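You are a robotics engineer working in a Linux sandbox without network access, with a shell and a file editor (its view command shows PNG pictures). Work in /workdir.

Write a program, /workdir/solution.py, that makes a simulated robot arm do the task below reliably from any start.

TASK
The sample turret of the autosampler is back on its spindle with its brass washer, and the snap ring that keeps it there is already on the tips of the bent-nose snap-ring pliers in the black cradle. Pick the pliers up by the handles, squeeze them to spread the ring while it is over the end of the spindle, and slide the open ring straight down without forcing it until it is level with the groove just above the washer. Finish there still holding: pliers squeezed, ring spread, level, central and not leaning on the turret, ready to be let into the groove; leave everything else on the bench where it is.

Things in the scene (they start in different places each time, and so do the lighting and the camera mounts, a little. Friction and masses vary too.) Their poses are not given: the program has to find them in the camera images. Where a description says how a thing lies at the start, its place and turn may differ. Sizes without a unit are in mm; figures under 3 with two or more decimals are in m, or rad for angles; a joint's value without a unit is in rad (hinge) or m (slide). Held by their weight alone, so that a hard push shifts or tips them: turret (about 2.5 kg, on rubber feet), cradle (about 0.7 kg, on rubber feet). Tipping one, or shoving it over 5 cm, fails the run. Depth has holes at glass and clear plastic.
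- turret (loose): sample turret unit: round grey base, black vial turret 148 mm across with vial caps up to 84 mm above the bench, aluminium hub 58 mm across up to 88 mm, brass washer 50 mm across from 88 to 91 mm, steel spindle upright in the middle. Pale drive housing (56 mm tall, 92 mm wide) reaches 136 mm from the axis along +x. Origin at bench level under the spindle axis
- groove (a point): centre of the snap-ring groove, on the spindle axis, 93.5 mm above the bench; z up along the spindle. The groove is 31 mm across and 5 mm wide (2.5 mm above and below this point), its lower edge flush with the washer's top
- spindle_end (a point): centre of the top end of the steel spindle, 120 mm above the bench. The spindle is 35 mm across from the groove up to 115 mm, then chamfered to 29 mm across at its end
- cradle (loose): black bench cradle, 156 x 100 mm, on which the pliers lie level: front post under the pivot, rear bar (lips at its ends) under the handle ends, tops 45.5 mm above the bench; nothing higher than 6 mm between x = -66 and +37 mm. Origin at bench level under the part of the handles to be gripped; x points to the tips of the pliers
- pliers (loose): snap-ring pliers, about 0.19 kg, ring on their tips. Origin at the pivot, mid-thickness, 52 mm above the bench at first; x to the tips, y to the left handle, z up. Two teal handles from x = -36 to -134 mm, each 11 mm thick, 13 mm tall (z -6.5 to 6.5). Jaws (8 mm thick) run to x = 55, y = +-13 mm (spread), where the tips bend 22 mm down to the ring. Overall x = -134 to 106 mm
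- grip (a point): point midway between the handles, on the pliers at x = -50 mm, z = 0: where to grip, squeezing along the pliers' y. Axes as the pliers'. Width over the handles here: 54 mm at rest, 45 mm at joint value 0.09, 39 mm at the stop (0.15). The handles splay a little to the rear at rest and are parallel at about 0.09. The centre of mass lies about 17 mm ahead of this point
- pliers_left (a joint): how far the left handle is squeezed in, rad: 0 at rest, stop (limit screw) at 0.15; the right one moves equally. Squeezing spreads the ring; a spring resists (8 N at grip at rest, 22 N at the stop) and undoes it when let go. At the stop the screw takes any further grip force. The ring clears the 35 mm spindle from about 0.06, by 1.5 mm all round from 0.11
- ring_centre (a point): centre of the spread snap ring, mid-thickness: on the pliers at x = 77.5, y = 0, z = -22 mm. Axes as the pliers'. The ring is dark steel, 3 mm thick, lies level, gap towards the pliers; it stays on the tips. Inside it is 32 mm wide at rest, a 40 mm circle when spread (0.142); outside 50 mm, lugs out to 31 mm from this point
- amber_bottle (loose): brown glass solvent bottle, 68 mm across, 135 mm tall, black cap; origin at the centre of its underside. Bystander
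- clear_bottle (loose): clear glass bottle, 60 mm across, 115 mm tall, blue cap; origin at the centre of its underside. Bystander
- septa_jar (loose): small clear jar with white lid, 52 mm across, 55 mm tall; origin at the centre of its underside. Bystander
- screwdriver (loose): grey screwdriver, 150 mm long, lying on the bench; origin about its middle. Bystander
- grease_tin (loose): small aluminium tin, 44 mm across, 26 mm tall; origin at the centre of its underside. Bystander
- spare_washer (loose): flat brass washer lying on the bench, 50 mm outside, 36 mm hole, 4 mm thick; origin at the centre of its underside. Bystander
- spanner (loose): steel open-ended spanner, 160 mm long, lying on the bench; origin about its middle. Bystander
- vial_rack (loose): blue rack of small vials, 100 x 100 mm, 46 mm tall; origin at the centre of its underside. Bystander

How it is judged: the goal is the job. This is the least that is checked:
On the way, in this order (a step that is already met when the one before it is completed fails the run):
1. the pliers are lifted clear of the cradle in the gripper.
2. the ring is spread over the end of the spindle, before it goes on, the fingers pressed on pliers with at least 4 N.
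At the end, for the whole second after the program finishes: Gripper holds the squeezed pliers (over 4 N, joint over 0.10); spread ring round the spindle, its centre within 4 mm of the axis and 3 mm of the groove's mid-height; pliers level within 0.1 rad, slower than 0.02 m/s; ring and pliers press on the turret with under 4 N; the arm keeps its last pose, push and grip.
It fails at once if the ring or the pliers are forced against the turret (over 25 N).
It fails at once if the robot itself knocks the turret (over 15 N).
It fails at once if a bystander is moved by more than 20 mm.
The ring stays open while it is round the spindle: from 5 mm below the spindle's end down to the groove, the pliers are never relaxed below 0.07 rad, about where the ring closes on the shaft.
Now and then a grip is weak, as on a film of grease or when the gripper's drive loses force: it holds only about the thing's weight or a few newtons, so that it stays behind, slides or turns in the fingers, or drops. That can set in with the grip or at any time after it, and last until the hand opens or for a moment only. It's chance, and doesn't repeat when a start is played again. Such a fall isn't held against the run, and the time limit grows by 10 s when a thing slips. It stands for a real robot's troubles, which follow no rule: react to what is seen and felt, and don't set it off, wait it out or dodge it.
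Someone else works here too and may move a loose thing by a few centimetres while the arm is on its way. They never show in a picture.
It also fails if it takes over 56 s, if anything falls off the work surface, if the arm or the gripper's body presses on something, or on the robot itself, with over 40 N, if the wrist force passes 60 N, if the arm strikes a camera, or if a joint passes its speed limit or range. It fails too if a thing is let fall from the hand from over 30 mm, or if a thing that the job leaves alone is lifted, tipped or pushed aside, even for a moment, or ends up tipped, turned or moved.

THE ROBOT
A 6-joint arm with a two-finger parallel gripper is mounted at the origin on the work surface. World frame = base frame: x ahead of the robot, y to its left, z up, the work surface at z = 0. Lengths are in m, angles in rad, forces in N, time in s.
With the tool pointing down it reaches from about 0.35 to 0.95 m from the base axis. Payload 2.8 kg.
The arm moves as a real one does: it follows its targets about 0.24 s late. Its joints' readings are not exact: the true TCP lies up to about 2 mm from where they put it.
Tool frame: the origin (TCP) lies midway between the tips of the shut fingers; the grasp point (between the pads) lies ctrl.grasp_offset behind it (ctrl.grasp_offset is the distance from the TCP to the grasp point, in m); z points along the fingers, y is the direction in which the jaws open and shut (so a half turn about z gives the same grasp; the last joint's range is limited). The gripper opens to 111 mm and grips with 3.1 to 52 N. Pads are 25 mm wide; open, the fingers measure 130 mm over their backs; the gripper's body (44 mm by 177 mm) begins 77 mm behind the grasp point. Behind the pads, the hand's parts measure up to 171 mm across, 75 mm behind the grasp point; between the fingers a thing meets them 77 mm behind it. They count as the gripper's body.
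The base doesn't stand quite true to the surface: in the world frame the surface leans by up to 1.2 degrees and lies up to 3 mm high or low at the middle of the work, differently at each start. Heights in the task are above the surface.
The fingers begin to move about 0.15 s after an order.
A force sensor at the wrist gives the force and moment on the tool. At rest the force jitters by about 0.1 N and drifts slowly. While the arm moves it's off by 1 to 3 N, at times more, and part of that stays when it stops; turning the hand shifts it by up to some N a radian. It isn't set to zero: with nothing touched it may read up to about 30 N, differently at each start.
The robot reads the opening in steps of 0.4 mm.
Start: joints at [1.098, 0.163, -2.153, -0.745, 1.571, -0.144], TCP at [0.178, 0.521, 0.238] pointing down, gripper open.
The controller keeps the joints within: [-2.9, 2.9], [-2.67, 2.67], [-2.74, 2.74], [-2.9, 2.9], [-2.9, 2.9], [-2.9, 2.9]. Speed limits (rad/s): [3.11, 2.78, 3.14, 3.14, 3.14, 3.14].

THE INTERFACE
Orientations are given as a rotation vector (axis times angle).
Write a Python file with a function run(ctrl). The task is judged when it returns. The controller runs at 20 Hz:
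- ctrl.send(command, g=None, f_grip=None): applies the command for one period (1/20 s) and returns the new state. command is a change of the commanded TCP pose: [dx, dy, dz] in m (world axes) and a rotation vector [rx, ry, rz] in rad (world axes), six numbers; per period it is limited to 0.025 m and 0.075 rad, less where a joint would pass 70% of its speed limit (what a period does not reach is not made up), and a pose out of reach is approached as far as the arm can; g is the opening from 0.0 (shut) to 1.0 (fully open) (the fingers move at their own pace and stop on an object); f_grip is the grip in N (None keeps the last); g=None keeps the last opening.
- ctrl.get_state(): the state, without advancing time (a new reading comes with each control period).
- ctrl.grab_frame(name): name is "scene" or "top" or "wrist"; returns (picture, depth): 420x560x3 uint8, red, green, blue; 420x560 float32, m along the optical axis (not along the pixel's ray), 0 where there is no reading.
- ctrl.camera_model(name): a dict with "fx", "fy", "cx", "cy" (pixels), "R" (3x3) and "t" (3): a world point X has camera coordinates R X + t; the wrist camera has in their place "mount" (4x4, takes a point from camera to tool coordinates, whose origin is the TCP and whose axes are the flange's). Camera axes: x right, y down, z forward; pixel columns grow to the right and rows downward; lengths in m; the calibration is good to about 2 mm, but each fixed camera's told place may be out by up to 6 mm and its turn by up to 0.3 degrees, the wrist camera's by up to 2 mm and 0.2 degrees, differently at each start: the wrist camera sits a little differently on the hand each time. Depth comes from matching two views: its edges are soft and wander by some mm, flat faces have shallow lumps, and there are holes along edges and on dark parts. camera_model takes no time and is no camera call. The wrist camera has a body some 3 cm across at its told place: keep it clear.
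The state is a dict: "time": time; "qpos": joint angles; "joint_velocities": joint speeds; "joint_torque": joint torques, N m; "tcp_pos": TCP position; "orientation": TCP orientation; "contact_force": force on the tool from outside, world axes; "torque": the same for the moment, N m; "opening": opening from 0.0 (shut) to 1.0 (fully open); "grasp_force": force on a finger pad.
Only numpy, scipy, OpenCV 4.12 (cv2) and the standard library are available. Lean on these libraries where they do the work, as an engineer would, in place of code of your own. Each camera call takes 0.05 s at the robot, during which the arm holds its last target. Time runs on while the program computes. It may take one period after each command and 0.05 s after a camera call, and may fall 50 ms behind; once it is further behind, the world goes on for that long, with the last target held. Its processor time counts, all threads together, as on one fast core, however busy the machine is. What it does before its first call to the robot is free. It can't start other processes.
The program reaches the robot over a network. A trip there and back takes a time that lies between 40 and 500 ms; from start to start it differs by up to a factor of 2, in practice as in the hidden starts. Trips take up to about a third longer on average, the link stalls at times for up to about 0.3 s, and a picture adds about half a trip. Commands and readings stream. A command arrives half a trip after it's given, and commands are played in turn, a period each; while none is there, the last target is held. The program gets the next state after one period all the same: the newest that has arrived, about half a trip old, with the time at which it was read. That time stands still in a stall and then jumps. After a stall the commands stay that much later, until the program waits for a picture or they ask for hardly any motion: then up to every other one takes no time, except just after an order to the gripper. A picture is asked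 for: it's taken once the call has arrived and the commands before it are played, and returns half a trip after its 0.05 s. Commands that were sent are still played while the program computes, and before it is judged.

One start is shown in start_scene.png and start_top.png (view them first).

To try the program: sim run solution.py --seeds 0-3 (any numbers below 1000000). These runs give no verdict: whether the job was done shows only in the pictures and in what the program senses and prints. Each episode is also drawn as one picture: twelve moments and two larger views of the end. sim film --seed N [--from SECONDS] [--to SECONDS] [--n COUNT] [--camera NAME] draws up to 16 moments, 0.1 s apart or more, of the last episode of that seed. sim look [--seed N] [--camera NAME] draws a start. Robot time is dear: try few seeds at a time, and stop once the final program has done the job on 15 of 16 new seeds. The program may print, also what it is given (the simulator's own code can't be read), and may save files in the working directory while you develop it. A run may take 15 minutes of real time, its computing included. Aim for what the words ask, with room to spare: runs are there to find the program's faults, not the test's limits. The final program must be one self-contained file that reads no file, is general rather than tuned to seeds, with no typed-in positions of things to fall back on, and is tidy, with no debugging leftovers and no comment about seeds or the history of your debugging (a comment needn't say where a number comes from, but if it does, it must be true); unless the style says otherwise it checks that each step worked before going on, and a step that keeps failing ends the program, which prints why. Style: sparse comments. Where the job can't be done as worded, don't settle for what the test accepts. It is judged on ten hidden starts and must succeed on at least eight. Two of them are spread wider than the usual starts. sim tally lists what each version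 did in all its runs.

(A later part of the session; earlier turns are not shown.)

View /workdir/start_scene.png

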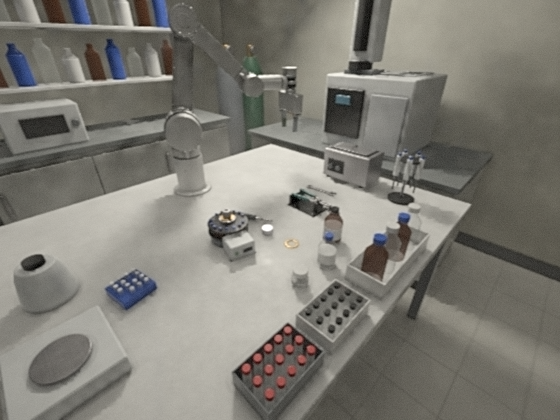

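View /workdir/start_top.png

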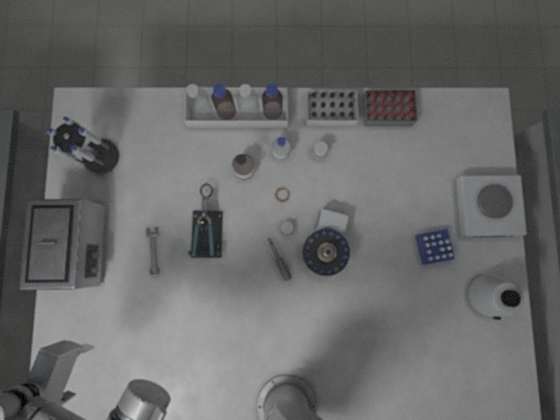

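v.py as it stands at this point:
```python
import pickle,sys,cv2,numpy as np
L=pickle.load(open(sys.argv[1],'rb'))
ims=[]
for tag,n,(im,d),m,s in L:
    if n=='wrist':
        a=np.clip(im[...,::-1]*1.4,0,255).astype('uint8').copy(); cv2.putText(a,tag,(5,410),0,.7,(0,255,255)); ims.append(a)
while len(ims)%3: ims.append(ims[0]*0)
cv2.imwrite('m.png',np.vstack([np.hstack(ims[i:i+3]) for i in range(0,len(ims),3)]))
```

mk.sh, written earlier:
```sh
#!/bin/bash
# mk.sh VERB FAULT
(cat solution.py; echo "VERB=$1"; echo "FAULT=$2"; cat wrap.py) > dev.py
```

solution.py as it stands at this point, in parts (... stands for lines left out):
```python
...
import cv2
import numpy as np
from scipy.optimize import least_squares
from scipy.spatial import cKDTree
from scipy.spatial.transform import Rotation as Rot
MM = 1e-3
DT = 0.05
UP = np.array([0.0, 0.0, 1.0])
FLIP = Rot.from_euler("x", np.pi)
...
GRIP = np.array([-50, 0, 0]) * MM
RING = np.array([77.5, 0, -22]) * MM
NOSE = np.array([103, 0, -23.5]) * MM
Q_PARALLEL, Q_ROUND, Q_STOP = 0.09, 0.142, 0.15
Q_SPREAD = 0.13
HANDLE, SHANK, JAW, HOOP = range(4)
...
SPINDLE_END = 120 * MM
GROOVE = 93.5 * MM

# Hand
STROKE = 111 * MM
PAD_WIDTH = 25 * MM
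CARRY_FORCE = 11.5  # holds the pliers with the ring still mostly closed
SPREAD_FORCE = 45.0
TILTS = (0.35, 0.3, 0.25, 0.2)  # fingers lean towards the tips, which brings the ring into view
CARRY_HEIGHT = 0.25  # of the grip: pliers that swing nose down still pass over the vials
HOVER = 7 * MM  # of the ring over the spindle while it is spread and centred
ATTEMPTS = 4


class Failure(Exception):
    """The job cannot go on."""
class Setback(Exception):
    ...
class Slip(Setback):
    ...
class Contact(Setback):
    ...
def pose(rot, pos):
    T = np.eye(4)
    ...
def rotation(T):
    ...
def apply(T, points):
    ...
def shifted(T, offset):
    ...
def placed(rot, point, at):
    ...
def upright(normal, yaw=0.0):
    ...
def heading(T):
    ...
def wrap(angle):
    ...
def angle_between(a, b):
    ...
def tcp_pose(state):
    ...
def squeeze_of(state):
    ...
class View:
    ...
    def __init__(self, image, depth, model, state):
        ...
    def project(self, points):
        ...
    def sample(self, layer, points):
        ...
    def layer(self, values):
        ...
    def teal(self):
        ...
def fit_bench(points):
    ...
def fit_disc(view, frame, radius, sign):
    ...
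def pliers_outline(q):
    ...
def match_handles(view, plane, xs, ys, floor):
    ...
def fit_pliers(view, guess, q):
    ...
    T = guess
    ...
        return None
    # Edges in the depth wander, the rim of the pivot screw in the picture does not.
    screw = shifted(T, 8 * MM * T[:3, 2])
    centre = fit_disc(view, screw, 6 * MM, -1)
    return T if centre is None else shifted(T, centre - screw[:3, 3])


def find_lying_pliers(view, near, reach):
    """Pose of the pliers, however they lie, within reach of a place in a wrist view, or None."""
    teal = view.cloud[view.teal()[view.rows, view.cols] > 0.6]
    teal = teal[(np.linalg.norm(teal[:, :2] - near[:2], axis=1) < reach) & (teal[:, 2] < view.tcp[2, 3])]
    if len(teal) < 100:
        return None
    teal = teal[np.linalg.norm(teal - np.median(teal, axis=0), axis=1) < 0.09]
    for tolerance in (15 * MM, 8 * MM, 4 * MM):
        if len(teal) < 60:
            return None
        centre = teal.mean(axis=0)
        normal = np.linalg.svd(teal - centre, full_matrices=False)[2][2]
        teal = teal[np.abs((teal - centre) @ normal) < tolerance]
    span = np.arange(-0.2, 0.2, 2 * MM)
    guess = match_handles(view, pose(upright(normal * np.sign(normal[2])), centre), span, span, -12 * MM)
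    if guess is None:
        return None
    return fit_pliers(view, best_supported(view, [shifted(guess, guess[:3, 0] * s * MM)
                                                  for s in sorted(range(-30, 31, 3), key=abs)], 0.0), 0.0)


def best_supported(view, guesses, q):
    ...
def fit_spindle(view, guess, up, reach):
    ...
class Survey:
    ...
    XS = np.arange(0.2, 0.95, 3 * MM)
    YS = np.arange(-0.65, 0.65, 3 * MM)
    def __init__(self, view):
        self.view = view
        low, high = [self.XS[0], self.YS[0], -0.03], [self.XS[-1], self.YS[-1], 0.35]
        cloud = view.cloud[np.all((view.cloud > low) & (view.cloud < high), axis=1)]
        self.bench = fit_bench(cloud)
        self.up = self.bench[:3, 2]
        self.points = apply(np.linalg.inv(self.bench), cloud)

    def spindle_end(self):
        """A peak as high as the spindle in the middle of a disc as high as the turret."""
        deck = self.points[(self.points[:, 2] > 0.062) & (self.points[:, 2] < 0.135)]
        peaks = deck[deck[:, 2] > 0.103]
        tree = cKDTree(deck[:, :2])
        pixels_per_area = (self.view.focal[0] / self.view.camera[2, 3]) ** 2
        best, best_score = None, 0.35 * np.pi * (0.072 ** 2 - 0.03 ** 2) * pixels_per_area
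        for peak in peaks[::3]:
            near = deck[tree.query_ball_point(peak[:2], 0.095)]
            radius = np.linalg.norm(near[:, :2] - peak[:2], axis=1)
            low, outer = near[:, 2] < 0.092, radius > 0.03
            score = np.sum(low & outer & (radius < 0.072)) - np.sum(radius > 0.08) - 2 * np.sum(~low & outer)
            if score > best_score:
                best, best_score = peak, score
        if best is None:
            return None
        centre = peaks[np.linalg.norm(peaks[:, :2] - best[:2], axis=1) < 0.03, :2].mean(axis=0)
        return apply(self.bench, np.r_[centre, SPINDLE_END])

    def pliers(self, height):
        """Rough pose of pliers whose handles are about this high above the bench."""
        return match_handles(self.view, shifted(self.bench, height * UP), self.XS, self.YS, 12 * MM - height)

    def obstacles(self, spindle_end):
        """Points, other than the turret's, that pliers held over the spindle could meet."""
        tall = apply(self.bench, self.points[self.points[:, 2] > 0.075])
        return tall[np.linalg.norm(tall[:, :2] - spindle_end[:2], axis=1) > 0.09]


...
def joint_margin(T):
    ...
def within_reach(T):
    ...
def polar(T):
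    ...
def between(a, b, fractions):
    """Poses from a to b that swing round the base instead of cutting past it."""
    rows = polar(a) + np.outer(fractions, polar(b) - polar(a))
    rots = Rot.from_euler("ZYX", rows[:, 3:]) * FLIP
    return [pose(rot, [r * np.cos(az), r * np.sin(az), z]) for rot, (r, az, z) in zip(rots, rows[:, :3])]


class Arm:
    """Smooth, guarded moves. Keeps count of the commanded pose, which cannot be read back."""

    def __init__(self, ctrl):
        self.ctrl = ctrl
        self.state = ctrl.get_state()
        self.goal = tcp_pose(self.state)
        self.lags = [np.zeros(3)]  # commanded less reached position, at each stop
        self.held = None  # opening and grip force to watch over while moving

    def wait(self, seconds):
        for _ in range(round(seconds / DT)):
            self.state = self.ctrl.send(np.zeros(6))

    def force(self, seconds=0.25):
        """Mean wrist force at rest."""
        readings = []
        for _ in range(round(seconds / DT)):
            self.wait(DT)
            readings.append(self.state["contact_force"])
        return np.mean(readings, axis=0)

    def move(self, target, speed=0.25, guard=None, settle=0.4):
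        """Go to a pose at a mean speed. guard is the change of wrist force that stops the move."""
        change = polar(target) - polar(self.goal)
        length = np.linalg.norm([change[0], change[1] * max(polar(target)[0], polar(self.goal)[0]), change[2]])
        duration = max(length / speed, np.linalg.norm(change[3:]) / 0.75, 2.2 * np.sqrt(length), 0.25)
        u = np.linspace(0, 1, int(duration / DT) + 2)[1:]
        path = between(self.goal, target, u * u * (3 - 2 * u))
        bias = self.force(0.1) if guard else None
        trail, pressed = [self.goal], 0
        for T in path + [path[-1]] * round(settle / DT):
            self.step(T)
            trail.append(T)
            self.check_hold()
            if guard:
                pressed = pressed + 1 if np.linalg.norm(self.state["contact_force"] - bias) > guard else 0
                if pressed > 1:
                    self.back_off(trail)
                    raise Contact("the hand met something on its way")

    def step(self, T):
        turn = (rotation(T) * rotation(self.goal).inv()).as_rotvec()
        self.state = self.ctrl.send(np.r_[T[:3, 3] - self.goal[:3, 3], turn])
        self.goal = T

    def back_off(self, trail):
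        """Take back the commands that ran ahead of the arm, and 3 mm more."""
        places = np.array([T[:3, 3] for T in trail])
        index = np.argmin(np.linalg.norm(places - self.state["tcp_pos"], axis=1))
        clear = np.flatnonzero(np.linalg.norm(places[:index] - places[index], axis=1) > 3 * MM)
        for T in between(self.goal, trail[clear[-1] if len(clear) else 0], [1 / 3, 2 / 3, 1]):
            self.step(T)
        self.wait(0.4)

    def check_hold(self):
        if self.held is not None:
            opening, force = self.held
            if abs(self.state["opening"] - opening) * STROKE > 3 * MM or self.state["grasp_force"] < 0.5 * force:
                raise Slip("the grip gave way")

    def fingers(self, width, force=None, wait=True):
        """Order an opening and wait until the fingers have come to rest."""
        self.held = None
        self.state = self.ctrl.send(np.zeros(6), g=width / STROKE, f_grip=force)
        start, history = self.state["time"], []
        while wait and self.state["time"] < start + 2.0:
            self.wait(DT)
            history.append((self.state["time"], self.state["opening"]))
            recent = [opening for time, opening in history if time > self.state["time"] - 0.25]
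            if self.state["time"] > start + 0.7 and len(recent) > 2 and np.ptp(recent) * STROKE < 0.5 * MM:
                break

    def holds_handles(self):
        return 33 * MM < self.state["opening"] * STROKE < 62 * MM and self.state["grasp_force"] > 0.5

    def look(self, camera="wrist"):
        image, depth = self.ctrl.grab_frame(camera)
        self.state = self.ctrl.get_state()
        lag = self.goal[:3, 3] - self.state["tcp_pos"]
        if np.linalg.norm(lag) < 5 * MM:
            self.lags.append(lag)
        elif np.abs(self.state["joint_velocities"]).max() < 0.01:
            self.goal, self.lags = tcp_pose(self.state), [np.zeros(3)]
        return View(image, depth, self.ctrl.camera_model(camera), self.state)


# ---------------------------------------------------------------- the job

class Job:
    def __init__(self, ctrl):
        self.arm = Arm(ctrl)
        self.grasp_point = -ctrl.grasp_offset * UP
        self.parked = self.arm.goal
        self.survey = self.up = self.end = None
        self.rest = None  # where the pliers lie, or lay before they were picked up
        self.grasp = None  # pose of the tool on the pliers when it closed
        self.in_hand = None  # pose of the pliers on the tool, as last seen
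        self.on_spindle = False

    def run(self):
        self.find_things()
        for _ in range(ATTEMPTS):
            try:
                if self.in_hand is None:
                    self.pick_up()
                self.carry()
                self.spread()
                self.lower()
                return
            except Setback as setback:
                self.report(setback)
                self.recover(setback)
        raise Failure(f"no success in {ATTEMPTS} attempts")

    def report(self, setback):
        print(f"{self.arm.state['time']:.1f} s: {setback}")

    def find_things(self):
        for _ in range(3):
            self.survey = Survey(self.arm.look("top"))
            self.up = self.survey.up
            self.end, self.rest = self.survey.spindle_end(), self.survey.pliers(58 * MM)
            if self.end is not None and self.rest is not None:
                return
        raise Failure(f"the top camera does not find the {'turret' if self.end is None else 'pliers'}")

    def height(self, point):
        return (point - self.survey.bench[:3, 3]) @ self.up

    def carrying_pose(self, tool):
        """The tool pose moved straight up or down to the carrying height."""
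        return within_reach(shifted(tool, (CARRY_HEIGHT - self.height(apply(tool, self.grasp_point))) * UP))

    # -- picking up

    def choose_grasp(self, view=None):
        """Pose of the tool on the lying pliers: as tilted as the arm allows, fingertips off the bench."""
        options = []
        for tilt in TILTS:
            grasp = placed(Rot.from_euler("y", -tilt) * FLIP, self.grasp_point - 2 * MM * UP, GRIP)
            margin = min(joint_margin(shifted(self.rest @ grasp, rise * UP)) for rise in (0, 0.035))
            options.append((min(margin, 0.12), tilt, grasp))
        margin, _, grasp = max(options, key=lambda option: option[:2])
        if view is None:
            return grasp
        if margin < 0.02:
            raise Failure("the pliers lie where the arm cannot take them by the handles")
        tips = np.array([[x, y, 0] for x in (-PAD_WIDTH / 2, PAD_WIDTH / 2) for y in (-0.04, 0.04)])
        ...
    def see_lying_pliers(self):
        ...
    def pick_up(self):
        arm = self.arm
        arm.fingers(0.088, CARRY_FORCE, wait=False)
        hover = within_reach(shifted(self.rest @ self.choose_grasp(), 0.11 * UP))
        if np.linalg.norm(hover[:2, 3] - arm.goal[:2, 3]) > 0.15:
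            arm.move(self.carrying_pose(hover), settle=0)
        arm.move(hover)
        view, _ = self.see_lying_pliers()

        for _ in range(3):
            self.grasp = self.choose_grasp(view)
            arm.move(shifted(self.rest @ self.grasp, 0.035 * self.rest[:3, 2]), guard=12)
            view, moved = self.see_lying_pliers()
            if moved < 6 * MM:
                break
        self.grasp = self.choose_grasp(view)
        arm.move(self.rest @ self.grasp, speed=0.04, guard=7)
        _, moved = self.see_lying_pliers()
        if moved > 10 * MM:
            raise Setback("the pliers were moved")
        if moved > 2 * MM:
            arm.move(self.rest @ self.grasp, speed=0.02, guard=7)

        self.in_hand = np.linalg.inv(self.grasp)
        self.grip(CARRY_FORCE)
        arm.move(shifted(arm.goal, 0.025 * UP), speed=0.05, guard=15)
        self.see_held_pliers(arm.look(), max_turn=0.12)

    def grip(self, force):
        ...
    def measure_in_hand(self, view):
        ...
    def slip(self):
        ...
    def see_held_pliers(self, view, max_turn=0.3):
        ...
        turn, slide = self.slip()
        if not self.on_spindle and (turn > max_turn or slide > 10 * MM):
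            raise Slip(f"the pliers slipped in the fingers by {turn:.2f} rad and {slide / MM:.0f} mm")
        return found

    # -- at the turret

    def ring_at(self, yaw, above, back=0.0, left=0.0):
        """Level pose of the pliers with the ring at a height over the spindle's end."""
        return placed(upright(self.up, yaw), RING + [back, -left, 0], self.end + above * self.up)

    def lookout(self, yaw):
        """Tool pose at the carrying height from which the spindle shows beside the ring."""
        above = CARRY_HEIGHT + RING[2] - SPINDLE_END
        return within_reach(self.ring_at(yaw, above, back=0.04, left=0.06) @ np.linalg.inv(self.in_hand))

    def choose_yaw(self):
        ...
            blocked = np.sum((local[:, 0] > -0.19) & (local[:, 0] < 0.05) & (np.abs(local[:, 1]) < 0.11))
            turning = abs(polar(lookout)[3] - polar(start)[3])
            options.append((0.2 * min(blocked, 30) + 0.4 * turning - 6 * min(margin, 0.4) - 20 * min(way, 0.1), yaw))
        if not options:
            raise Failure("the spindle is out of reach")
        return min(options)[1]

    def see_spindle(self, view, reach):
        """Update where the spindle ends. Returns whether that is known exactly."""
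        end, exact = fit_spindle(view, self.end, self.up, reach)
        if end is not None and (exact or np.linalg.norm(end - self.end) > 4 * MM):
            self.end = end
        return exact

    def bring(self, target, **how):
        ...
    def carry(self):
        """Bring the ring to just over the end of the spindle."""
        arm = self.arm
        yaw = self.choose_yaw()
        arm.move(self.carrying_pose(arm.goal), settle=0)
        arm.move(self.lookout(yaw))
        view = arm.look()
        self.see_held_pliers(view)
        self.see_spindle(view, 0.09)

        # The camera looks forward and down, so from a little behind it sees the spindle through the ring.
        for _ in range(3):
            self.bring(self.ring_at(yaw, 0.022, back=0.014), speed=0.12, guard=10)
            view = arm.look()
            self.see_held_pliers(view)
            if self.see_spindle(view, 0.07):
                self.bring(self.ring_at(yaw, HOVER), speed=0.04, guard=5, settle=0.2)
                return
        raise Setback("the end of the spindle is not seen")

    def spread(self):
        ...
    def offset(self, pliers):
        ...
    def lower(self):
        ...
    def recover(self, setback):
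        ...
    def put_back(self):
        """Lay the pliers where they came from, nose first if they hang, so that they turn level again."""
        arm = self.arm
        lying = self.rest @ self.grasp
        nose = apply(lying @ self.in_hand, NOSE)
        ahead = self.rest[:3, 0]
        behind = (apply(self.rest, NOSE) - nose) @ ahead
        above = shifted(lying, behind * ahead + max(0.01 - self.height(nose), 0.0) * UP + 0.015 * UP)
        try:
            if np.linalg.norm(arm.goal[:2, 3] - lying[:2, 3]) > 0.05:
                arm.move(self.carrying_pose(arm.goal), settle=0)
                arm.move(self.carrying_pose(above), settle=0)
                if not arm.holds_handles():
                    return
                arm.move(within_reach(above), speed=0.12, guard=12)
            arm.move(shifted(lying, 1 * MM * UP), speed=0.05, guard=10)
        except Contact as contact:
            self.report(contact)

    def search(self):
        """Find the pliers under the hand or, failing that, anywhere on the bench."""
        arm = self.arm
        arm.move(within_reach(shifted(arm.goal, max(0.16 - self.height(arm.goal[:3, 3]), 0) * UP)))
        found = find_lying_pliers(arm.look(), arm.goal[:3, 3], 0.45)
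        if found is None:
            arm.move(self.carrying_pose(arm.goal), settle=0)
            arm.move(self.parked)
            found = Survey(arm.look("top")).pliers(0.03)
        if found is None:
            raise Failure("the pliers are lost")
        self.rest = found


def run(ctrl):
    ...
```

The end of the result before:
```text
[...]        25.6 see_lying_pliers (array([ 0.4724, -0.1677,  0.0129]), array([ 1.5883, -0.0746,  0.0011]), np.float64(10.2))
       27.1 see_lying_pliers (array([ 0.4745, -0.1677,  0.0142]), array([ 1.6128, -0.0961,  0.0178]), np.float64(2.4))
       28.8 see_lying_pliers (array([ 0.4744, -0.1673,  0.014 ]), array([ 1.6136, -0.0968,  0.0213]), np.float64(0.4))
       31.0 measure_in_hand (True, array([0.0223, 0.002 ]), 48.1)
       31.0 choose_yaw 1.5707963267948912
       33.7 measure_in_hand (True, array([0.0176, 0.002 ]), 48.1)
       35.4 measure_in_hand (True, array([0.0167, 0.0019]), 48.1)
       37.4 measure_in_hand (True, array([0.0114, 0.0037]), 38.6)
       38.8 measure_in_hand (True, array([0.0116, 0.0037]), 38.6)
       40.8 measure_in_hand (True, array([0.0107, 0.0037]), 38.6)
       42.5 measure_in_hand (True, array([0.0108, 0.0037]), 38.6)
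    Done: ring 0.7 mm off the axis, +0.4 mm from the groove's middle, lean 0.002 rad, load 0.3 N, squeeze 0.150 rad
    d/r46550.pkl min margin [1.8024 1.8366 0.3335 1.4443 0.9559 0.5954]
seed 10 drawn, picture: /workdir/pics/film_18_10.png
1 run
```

```bash
cd /workdir; python3 v.py d/r48677.pkl; sim film --seed 9 --from 11.3 --to 12.9 --n 16 --camera wrist
```

View /workdir/m.png

View /workdir/pics/film_17_9.png

```text
picture: /workdir/pics/part_0_9.png
```

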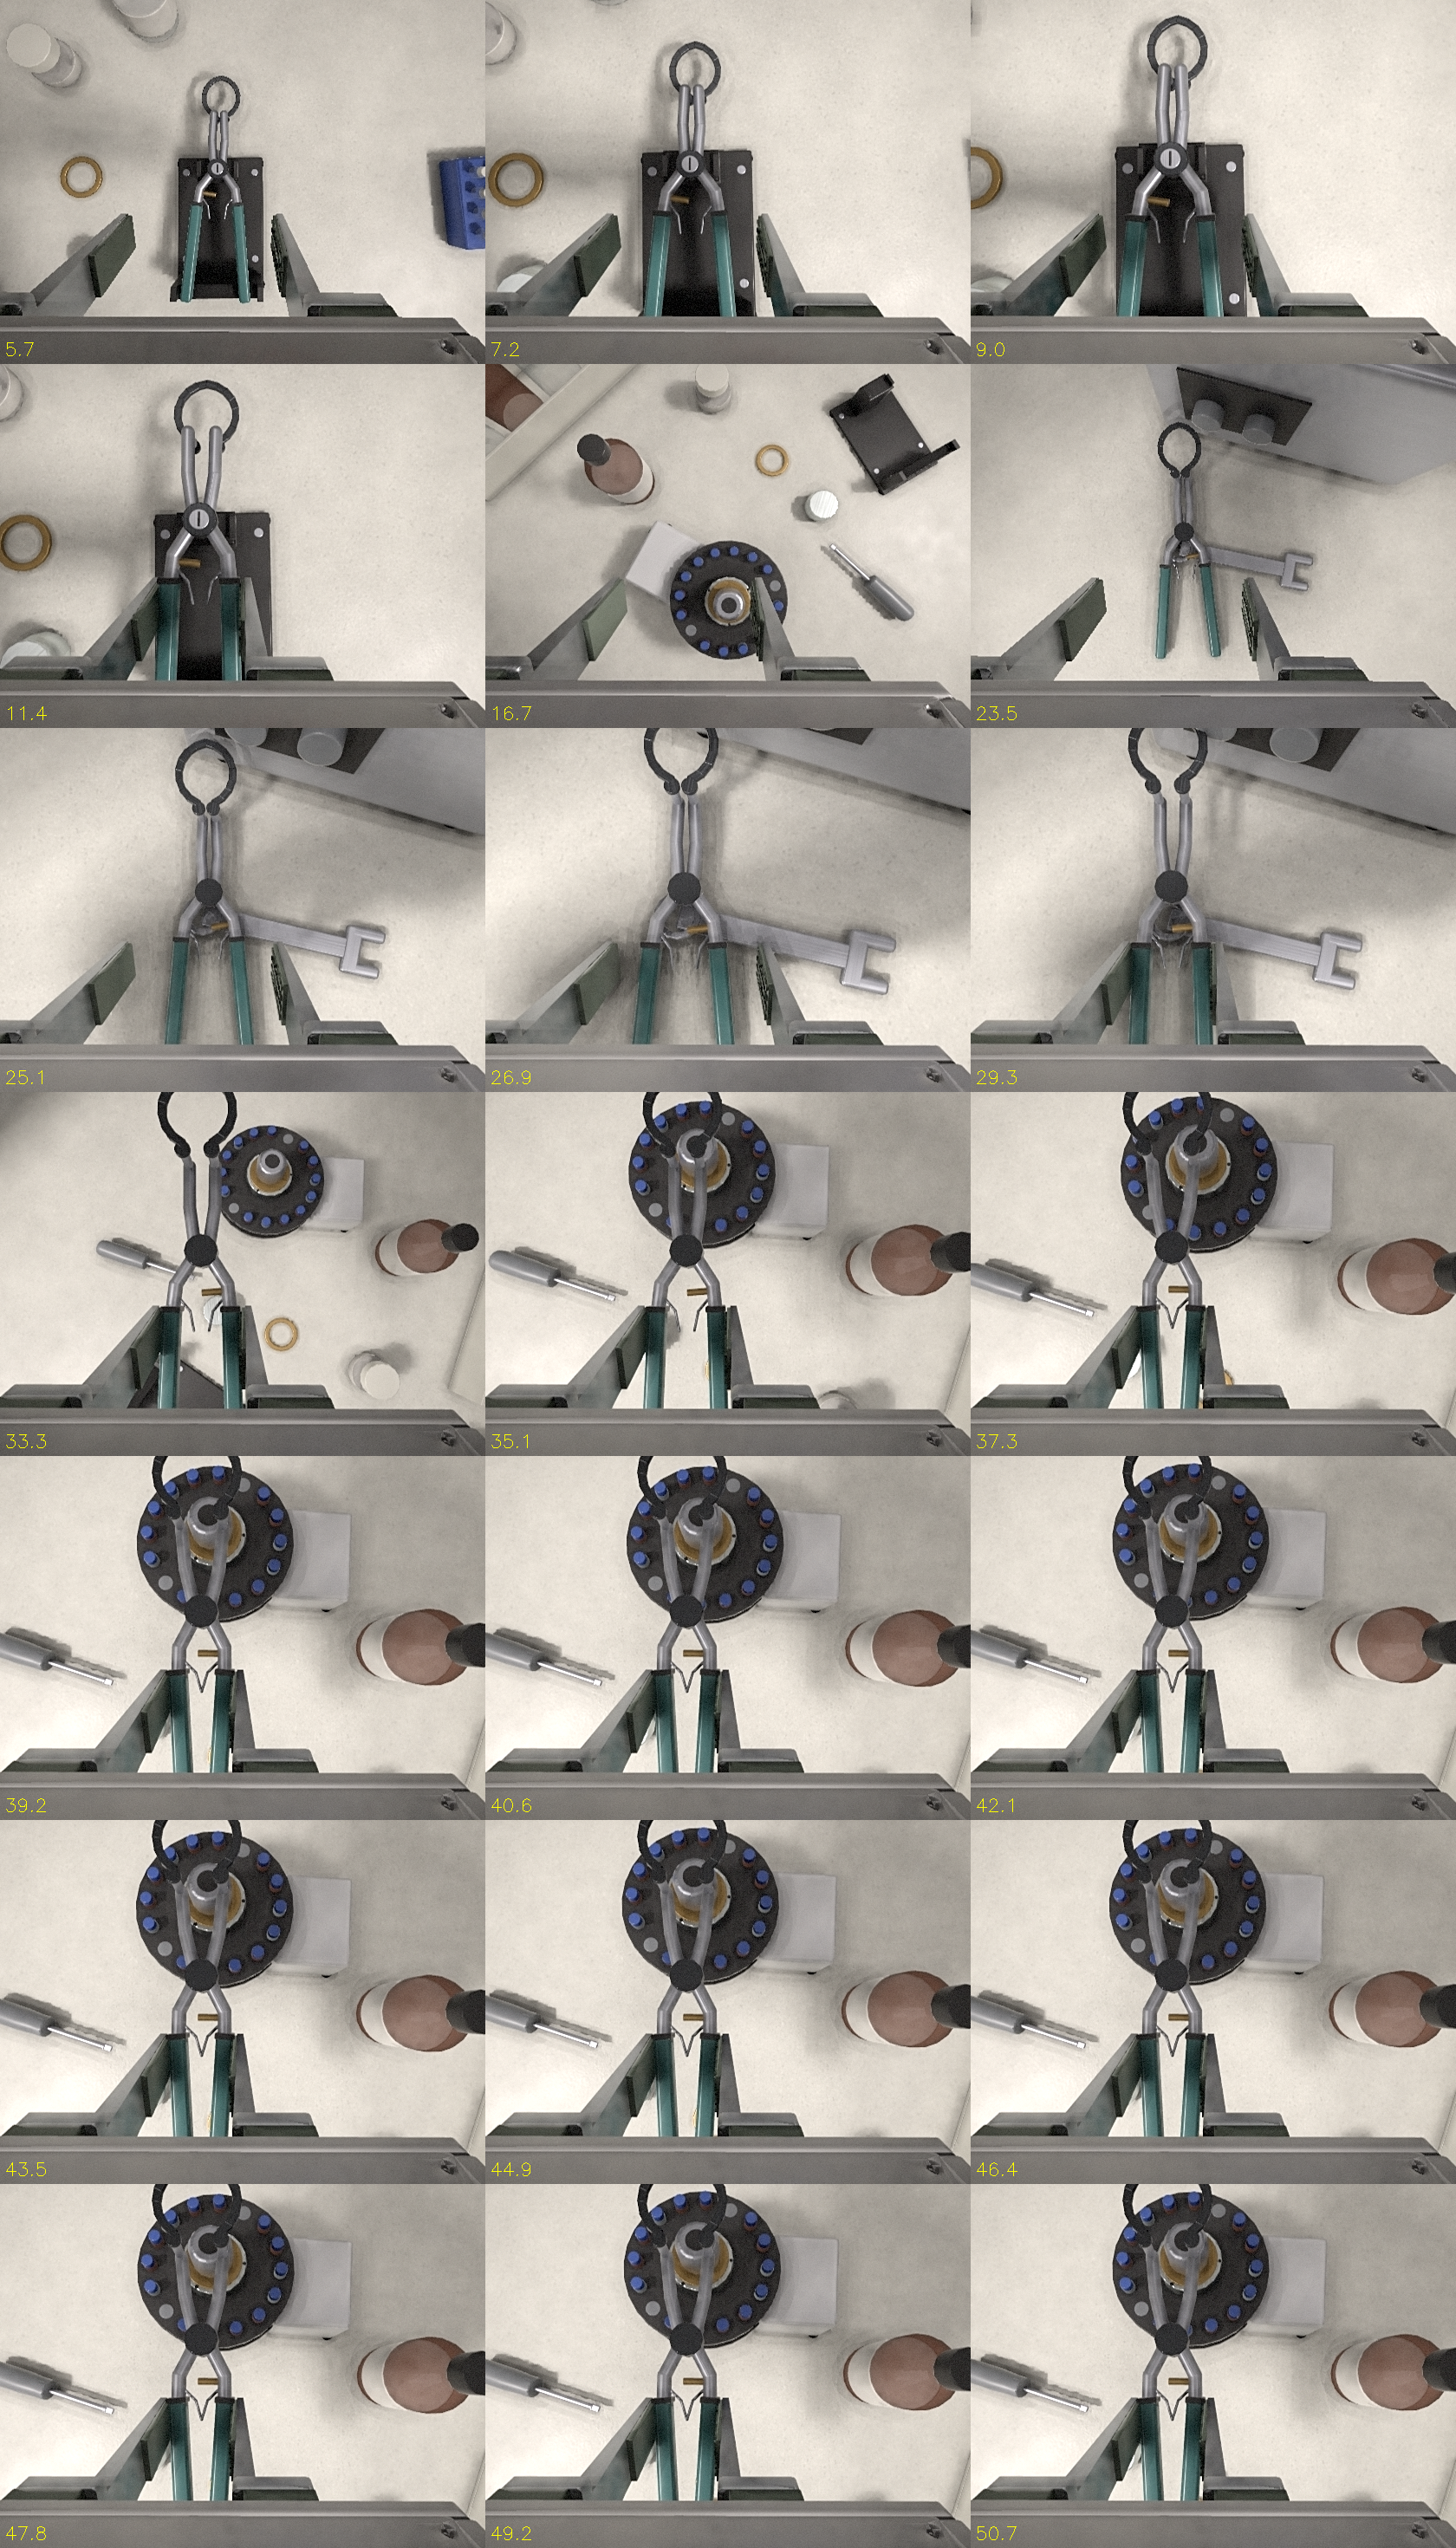

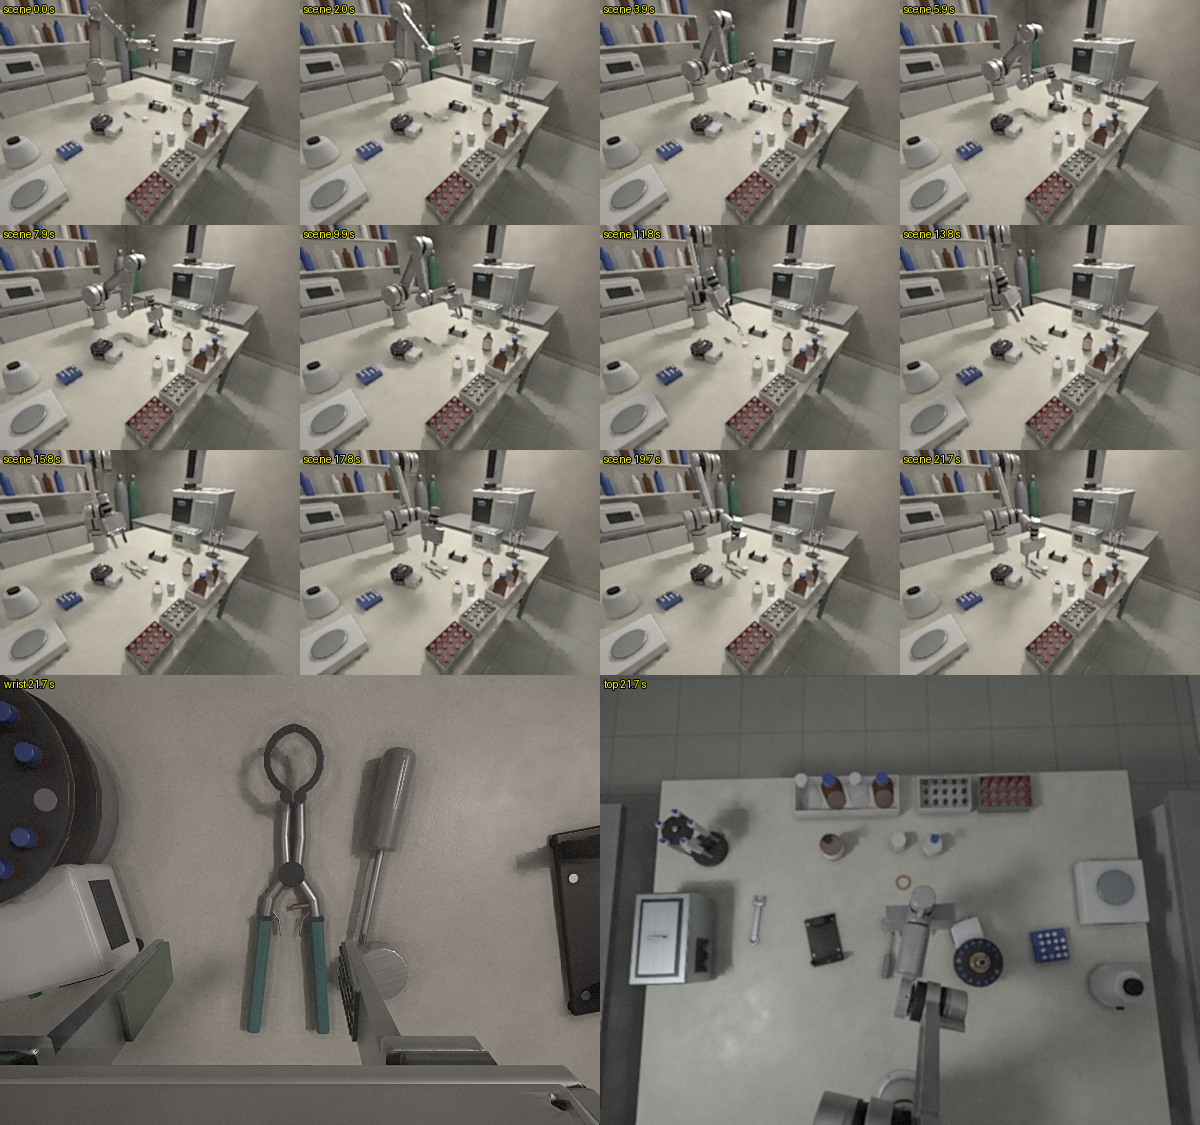

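```bash
cd /workdir; python3 - <<'E'
s=open('solution.py').read()
def rep(a,b,n=1):
    global s
    assert s.count(a)>=1,a
    s=s.replace(a,b)
def between(a,b,new):
    global s
    i=s.index(a);j=s.index(b,i);s=s[:i]+new+s[j:]
rep("CARRY_HEIGHT = 0.25  # of the grip: pliers that swing nose down still pass over the vials",
"TRAVEL_HEIGHT = 0.24  # of the grasp point, with an empty hand\nCARRY_HEIGHT = 0.17  # with the pliers: clear of the spindle, but low, so that a fall is short")
between("    def obstacles(self","\n\n# -----",'''    def obstacles(self, spindle_end, hand):
        """Bench coordinates of tall things other than the turret and the parked hand."""
        tall = self.points[self.points[:, 2] > 0.075]
        turret = np.linalg.norm(tall[:, :2] - spindle_end[:2], axis=1) < 0.09
        robot = (np.linalg.norm(tall[:, :2] - hand[:2], axis=1) < 0.2) & (tall[:, 2] > hand[2] - 0.02)
        return tall[~turret & ~robot]
''')
rep("self.survey = self.up = self.end = None","self.bench = self.up = self.end = self.obstacles = None")
between("            self.survey = Survey(","        raise Failure(f\"the top camera",'''            survey = Survey(self.arm.look("top"))
            self.bench, self.up = survey.bench, survey.bench[:3, 2]
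            self.end, self.rest = survey.spindle_end(), survey.pliers(58 * MM)
            if self.end is not None and self.rest is not None:
                self.obstacles = survey.obstacles(self.end, self.parked[:3, 3])
                return
''')
rep("        self.up = self.bench[:3, 2]\n        self.points","        self.points")
between("    def height(self, point)","    # -- picking up",'''    def height(self, point):
        return (point - self.bench[:3, 3]) @ self.up

    def at_height(self, tool, height):
        """The tool pose moved straight up or down until the grasp point is at a height."""
        return within_reach(shifted(tool, (height - self.height(apply(tool, self.grasp_point))) * UP))

    def below(self, tool):
        """Heights of the obstacle points under the hand and the pliers at a tool pose."""
        local = Rot.from_euler("z", -heading(tool)).apply(self.obstacles - tool[:3, 3])
        return self.obstacles[(local[:, 0] > -0.14) & (local[:, 0] < 0.18) & (np.abs(local[:, 1]) < 0.11), 2]

    def carry_height(self, start, end):
        heights = np.concatenate([self.below(T) for T in between(start, end, np.linspace(0, 1, 9))])
        return max(CARRY_HEIGHT, np.sort(heights)[-5] + 0.055) if len(heights) > 5 else CARRY_HEIGHT

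''')
rep('''        arm.fingers(0.088, CARRY_FORCE, wait=False)
''','''        arm.fingers(0.088 if self.grasp is None else 0.07, CARRY_FORCE, wait=False)
''')
rep('''        if np.linalg.norm(hover[:2, 3] - arm.goal[:2, 3]) > 0.15:
            arm.move(self.carrying_pose(hover), settle=0)
        arm.move(hover)
        view, _ = self.see_lying_pliers()
''','''        if np.linalg.norm(hover[:2, 3] - arm.goal[:2, 3]) > 0.08:
            arm.move(self.at_height(hover, TRAVEL_HEIGHT), settle=0)
        arm.move(hover)
        view, _ = self.see_lying_pliers()
        if upside_down(view, self.rest):
            raise Failure("the pliers lie upside down")

        # The wrist camera knows the height of the bench better than the top camera does.
        local = fit_bench(view.cloud)
        spot = apply(local, apply(np.linalg.inv(local), self.rest[:3, 3]) * [1, 1, 0])
        error = self.height(spot) * self.up
        self.bench, self.end = shifted(self.bench, error), self.end + error
''')
rep('''def find_lying_pliers(''','''def upside_down(view, T):
    """Whether the ring is seen above the jaws instead of below them."""
    points, _, _, parts = pliers_outline(0.0)
    tree = cKDTree(view.cloud[np.linalg.norm(view.cloud - apply(T, RING), axis=1) < 0.07])
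    under, over = (np.isfinite(tree.query(apply(T, points[parts == HOOP] + rise * UP),
                                          distance_upper_bound=5 * MM)[0]).mean() for rise in (0, 44 * MM))
    return over > 0.3 and over > 0.5 * under


def find_lying_pliers(''')
between("    def lookout(self","    def see_spindle",'''    def viewpoint(self, yaw):
        """Pose of the pliers at which the camera, looking forward and down, sees the spindle through the ring."""
        return self.ring_at(yaw, CARRY_HEIGHT + RING[2] - SPINDLE_END, back=0.018)

    def choose_yaw(self):
        """The side to come from: clear of tall things, easy on the joints, little turning."""
        start, tool = self.at_height(self.arm.goal, CARRY_HEIGHT), np.linalg.inv(self.in_hand)
        options = []
        for yaw in np.arange(-np.pi, np.pi, np.pi / 18):
            arrival, seated = self.viewpoint(yaw) @ tool, self.ring_at(yaw, GROOVE - SPINDLE_END) @ tool
            margin = min(joint_margin(arrival), joint_margin(seated))
            if margin < 0.1:
                continue
            way = min(map(joint_margin, between(start, arrival, [0.2, 0.4, 0.6, 0.8])))
            blocked = len(self.below(shifted(seated, -0.05 * seated[:3, 0])))
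            turning = abs(polar(arrival)[3] - polar(start)[3])
            options.append((0.2 * min(blocked, 30) + 0.4 * turning - 6 * min(margin, 0.4) - 20 * min(way, 0.1), yaw))
        if not options:
            raise Failure("the spindle is out of reach")
        return min(options)[1]

''')
rep("def ring_at(self, yaw, above, back=0.0, left=0.0)","def ring_at(self, yaw, above, back=0.0)")
rep("RING + [back, -left, 0]","RING + [back, 0, 0]")
between("        arm.move(self.carrying_pose(arm.goal), settle=0)\n        arm.move(self.lookout","                self.bring(self.ring_at(yaw, HOVER)",'''        arrival = self.viewpoint(yaw) @ np.linalg.inv(self.in_hand)
        height = self.carry_height(arm.goal, arrival)
        arm.move(self.at_height(arm.goal, height), speed=0.15, settle=0)

        # Stop short of the turret to make sure that the pliers have not swung down on the way.
        path = between(arm.goal, self.at_height(arrival, height), np.linspace(0, 1, 30))
        near = [np.linalg.norm(apply(T @ self.in_hand, np.array([RING, GRIP]))[:, :2] - self.end[:2], axis=1).min()
                < 0.12 for T in path]
        if not near[0]:
            arm.move(path[near.index(True) - 1], speed=0.18, guard=12, settle=0.2)
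            self.see_held_pliers(arm.look())
        if height > CARRY_HEIGHT:
            arm.move(path[-1], speed=0.15, guard=10, settle=0)

        for _ in range(3):
            self.bring(self.viewpoint(yaw), speed=0.12, guard=8)
            view = arm.look()
            self.see_held_pliers(view)
            if self.see_spindle(view, 0.08):
''')
rep('''                arm.move(self.carrying_pose(arm.goal), settle=0)
                arm.move(self.carrying_pose(above), settle=0)
''','''                height = max(self.carry_height(arm.goal, above), self.height(above[:3, 3]) + 0.1)
                arm.move(self.at_height(arm.goal, height), speed=0.15, settle=0)
                arm.move(self.at_height(above, height), speed=0.18, settle=0)
''')
rep('''        arm.move(within_reach(shifted(arm.goal, max(0.16 - self.height(arm.goal[:3, 3]), 0) * UP)))
''','''        arm.move(self.at_height(arm.goal, TRAVEL_HEIGHT if self.height(arm.goal[:3, 3]) > 0.08 else 0.16))
''')
rep('''            arm.move(self.carrying_pose(arm.goal), settle=0)
            arm.move(self.parked)''','''            arm.move(self.at_height(arm.goal, TRAVEL_HEIGHT), settle=0)
            arm.move(self.parked)''')
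open('solution.py','w').write(s)
E
grep -n "carrying_pose\|self.survey" solution.py
cat > f.sh <<'E'
grep -v -e "offset" -e "see_spindle (True" -e "drawn" -e "measure_in_hand (True, array(\[0.0[012]"
E
./mk.sh 1 "(11.5,4.8,99,3.1)"; sim run dev.py --seeds 8-11 | bash f.sh
```

```text
seed 8: ran (45.6 s, 2.5 s of it while the program computed)
  peaks (forces smoothed over 0.04 s; joint_speed as a share of its limit): {'wrist_N': 2.65, 'joint_speed': 0.37}; upsets: ['turret was moved 16 mm at 24.8 s']
  printed:
       5.7 see_lying_pliers (array([ 0.5557, -0.1701,  0.0521]), array([-0.2759,  0.0037, -0.0015]), np.float64(3.1))
       7.2 see_lying_pliers (array([ 0.5555, -0.17  ,  0.0537]), array([-0.2748,  0.0052, -0.0027]), np.float64(1.6))
       8.9 see_lying_pliers (array([ 0.5549, -0.1695,  0.0535]), array([-0.2737,  0.0075, -0.0013]), np.float64(0.8))
       11.3 choose_yaw -1.0471975511966
    FAULT at 13.9083
    14.1 s: the grip gave way
       21.1 search (array([0.4535, 0.0895, 0.0255]), array([-0.5236,  0.0053, -0.0048]))
       25.4 see_lying_pliers (array([0.4551, 0.09  , 0.0152]), array([-0.5301, -0.0878, -0.0009]), np.float64(10.5))
       26.9 see_lying_pliers (array([0.4567, 0.0913, 0.0171]), array([-0.5222, -0.0953,  0.0053]), np.float64(2.8))
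       28.7 see_lying_pliers (array([0.4549, 0.0891, 0.0157]), array([-0.5265, -0.0866, -0.0003]), np.float64(3.2))
       31.7 choose_yaw -0.8726646259971673
       35.1 see_spindle (False, array([0.5499, 0.1793, 0.1209]))
    Done: ring 0.4 mm off the axis, +0.4 mm from the groove's middle, lean 0.002 rad, load 0.4 N, squeeze 0.150 rad
    d/r48677.pkl min margin [1.8024 1.4051 0.1398 0.3228 1.2662 1.4718]
seed 9: ran (17.94 s, 1.18 s of it while the program computed)
  peaks (forces smoothed over 0.04 s; joint_speed as a share of its limit): {'wrist_N': 2.7, 'joint_speed': 0.28}
  printed:
       3.7 see_lying_pliers (array([0.5016, 0.2432, 0.0515]), array([ 0.1694,  0.0133, -0.0009]), np.float64(4.2))
       5.1 see_lying_pliers (array([0.5018, 0.2435, 0.0524]), array([ 0.1687,  0.0106, -0.0003]), np.float64(1.0))
       6.8 see_lying_pliers (array([0.501 , 0.2432, 0.0522]), array([ 0.1692,  0.0127, -0.002 ]), np.float64(0.9))
       8.9 choose_yaw 1.047197551196593
    FAULT at 11.7333
    11.9 s: the grip gave way
       14.8 search (array([ 0.4253, -0.0534,  0.0076]), array([0.5194, 0.0183, 0.0062]))
       16.5 see_lying_pliers (array([ 0.4252, -0.0533,  0.0078]), array([ 0.5183,  0.0167, -0.0004]), np.float64(0.3))
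    Stopped: the pliers lie upside down
    d/r58093.pkl min margin [1.8024 1.6921 0.1732 0.7916 1.006  1.7564]
seed 10: ran (37.24 s, 2.02 s of it while the program computed)
  peaks (forces smoothed over 0.04 s; joint_speed as a share of its limit): {'wrist_N': 2.65, 'joint_speed': 0.25}
  printed:
       6.3 see_lying_pliers (array([ 0.5818, -0.2664,  0.0487]), array([0.5661, 0.0116, 0.0136]), np.float64(6.6))
       7.6 see_lying_pliers (array([ 0.5826, -0.266 ,  0.0509]), array([0.5679, 0.011 , 0.0166]), np.float64(2.4))
       9.2 see_lying_pliers (array([ 0.5823, -0.2664,  0.051 ]), array([0.5676, 0.0098, 0.0197]), np.float64(0.5))
       11.4 choose_yaw 1.2217304763960257
    FAULT at 14.125
    14.2 s: the grip gave way
       17.1 search (array([ 0.5253, -0.1533,  0.0137]), array([ 0.877 , -0.0821,  0.0164]))
       19.5 see_lying_pliers (array([ 0.5262, -0.153 ,  0.0129]), array([ 0.8852, -0.0855,  0.0173]), np.float64(1.3))
       20.9 see_lying_pliers (array([ 0.5273, -0.1535,  0.0143]), array([ 0.8854, -0.0862,  0.0179]), np.float64(1.9))
       22.5 see_lying_pliers (array([ 0.5269, -0.153 ,  0.0141]), array([ 0.8866, -0.0863,  0.0213]), np.float64(0.7))
       24.7 choose_yaw 1.2217304763960257
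    Done: ring 0.4 mm off the axis, +0.5 mm from the groove's middle, lean 0.003 rad, load 0.3 N, squeeze 0.150 rad
    d/r46550.pkl min margin [1.8024 1.7923 0.3738 1.2459 0.8914 1.4143]
seed 11: stopped at 56.00 s: out of time (56.0 s, 3.51 s of it while the program computed)
  peaks (forces smoothed over 0.04 s; joint_speed as a share of its limit): {'wrist_N': 11.51, 'joint_speed': 0.49}
  printed:
       5.7 see_lying_pliers (array([ 0.4348, -0.1936,  0.0504]), array([-0.8049, -0.0155,  0.0005]), np.float64(9.6))
       7.1 see_lying_pliers (array([ 0.4353, -0.1919,  0.0519]), array([-0.8027, -0.0165,  0.0039]), np.float64(2.3))
       8.8 see_lying_pliers (array([ 0.4339, -0.1928,  0.0503]), array([-0.8056, -0.0101,  0.0024]), np.float64(2.3))
       11.7 choose_yaw -1.745329251994331
    FAULT at 14.4583
    14.6 s: the grip gave way
       15.4 measure_in_hand (False, array([0.0209, 0.0024]), 56.2)
    19.9 s: the hand met something on its way
       19.9 put_back None
       27.8 search (array([ 0.3559, -0.1999,  0.017 ]), array([-0.0872, -0.0049, -0.0069]))
    33.5 s: the pliers are not where they were expected
       41.5 search (array([ 0.3559, -0.1999,  0.0171]), array([-0.0872, -0.0049, -0.0069]))
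    47.3 s: the pliers are not where they were expected
       55.2 search (array([ 0.3559, -0.1999,  0.017 ]), array([-0.0872, -0.0049, -0.007 ]))
    d/r11687.pkl min margin [1.8024 1.5477 0.1218 0.418  1.2119 1.6253]
4 run
```

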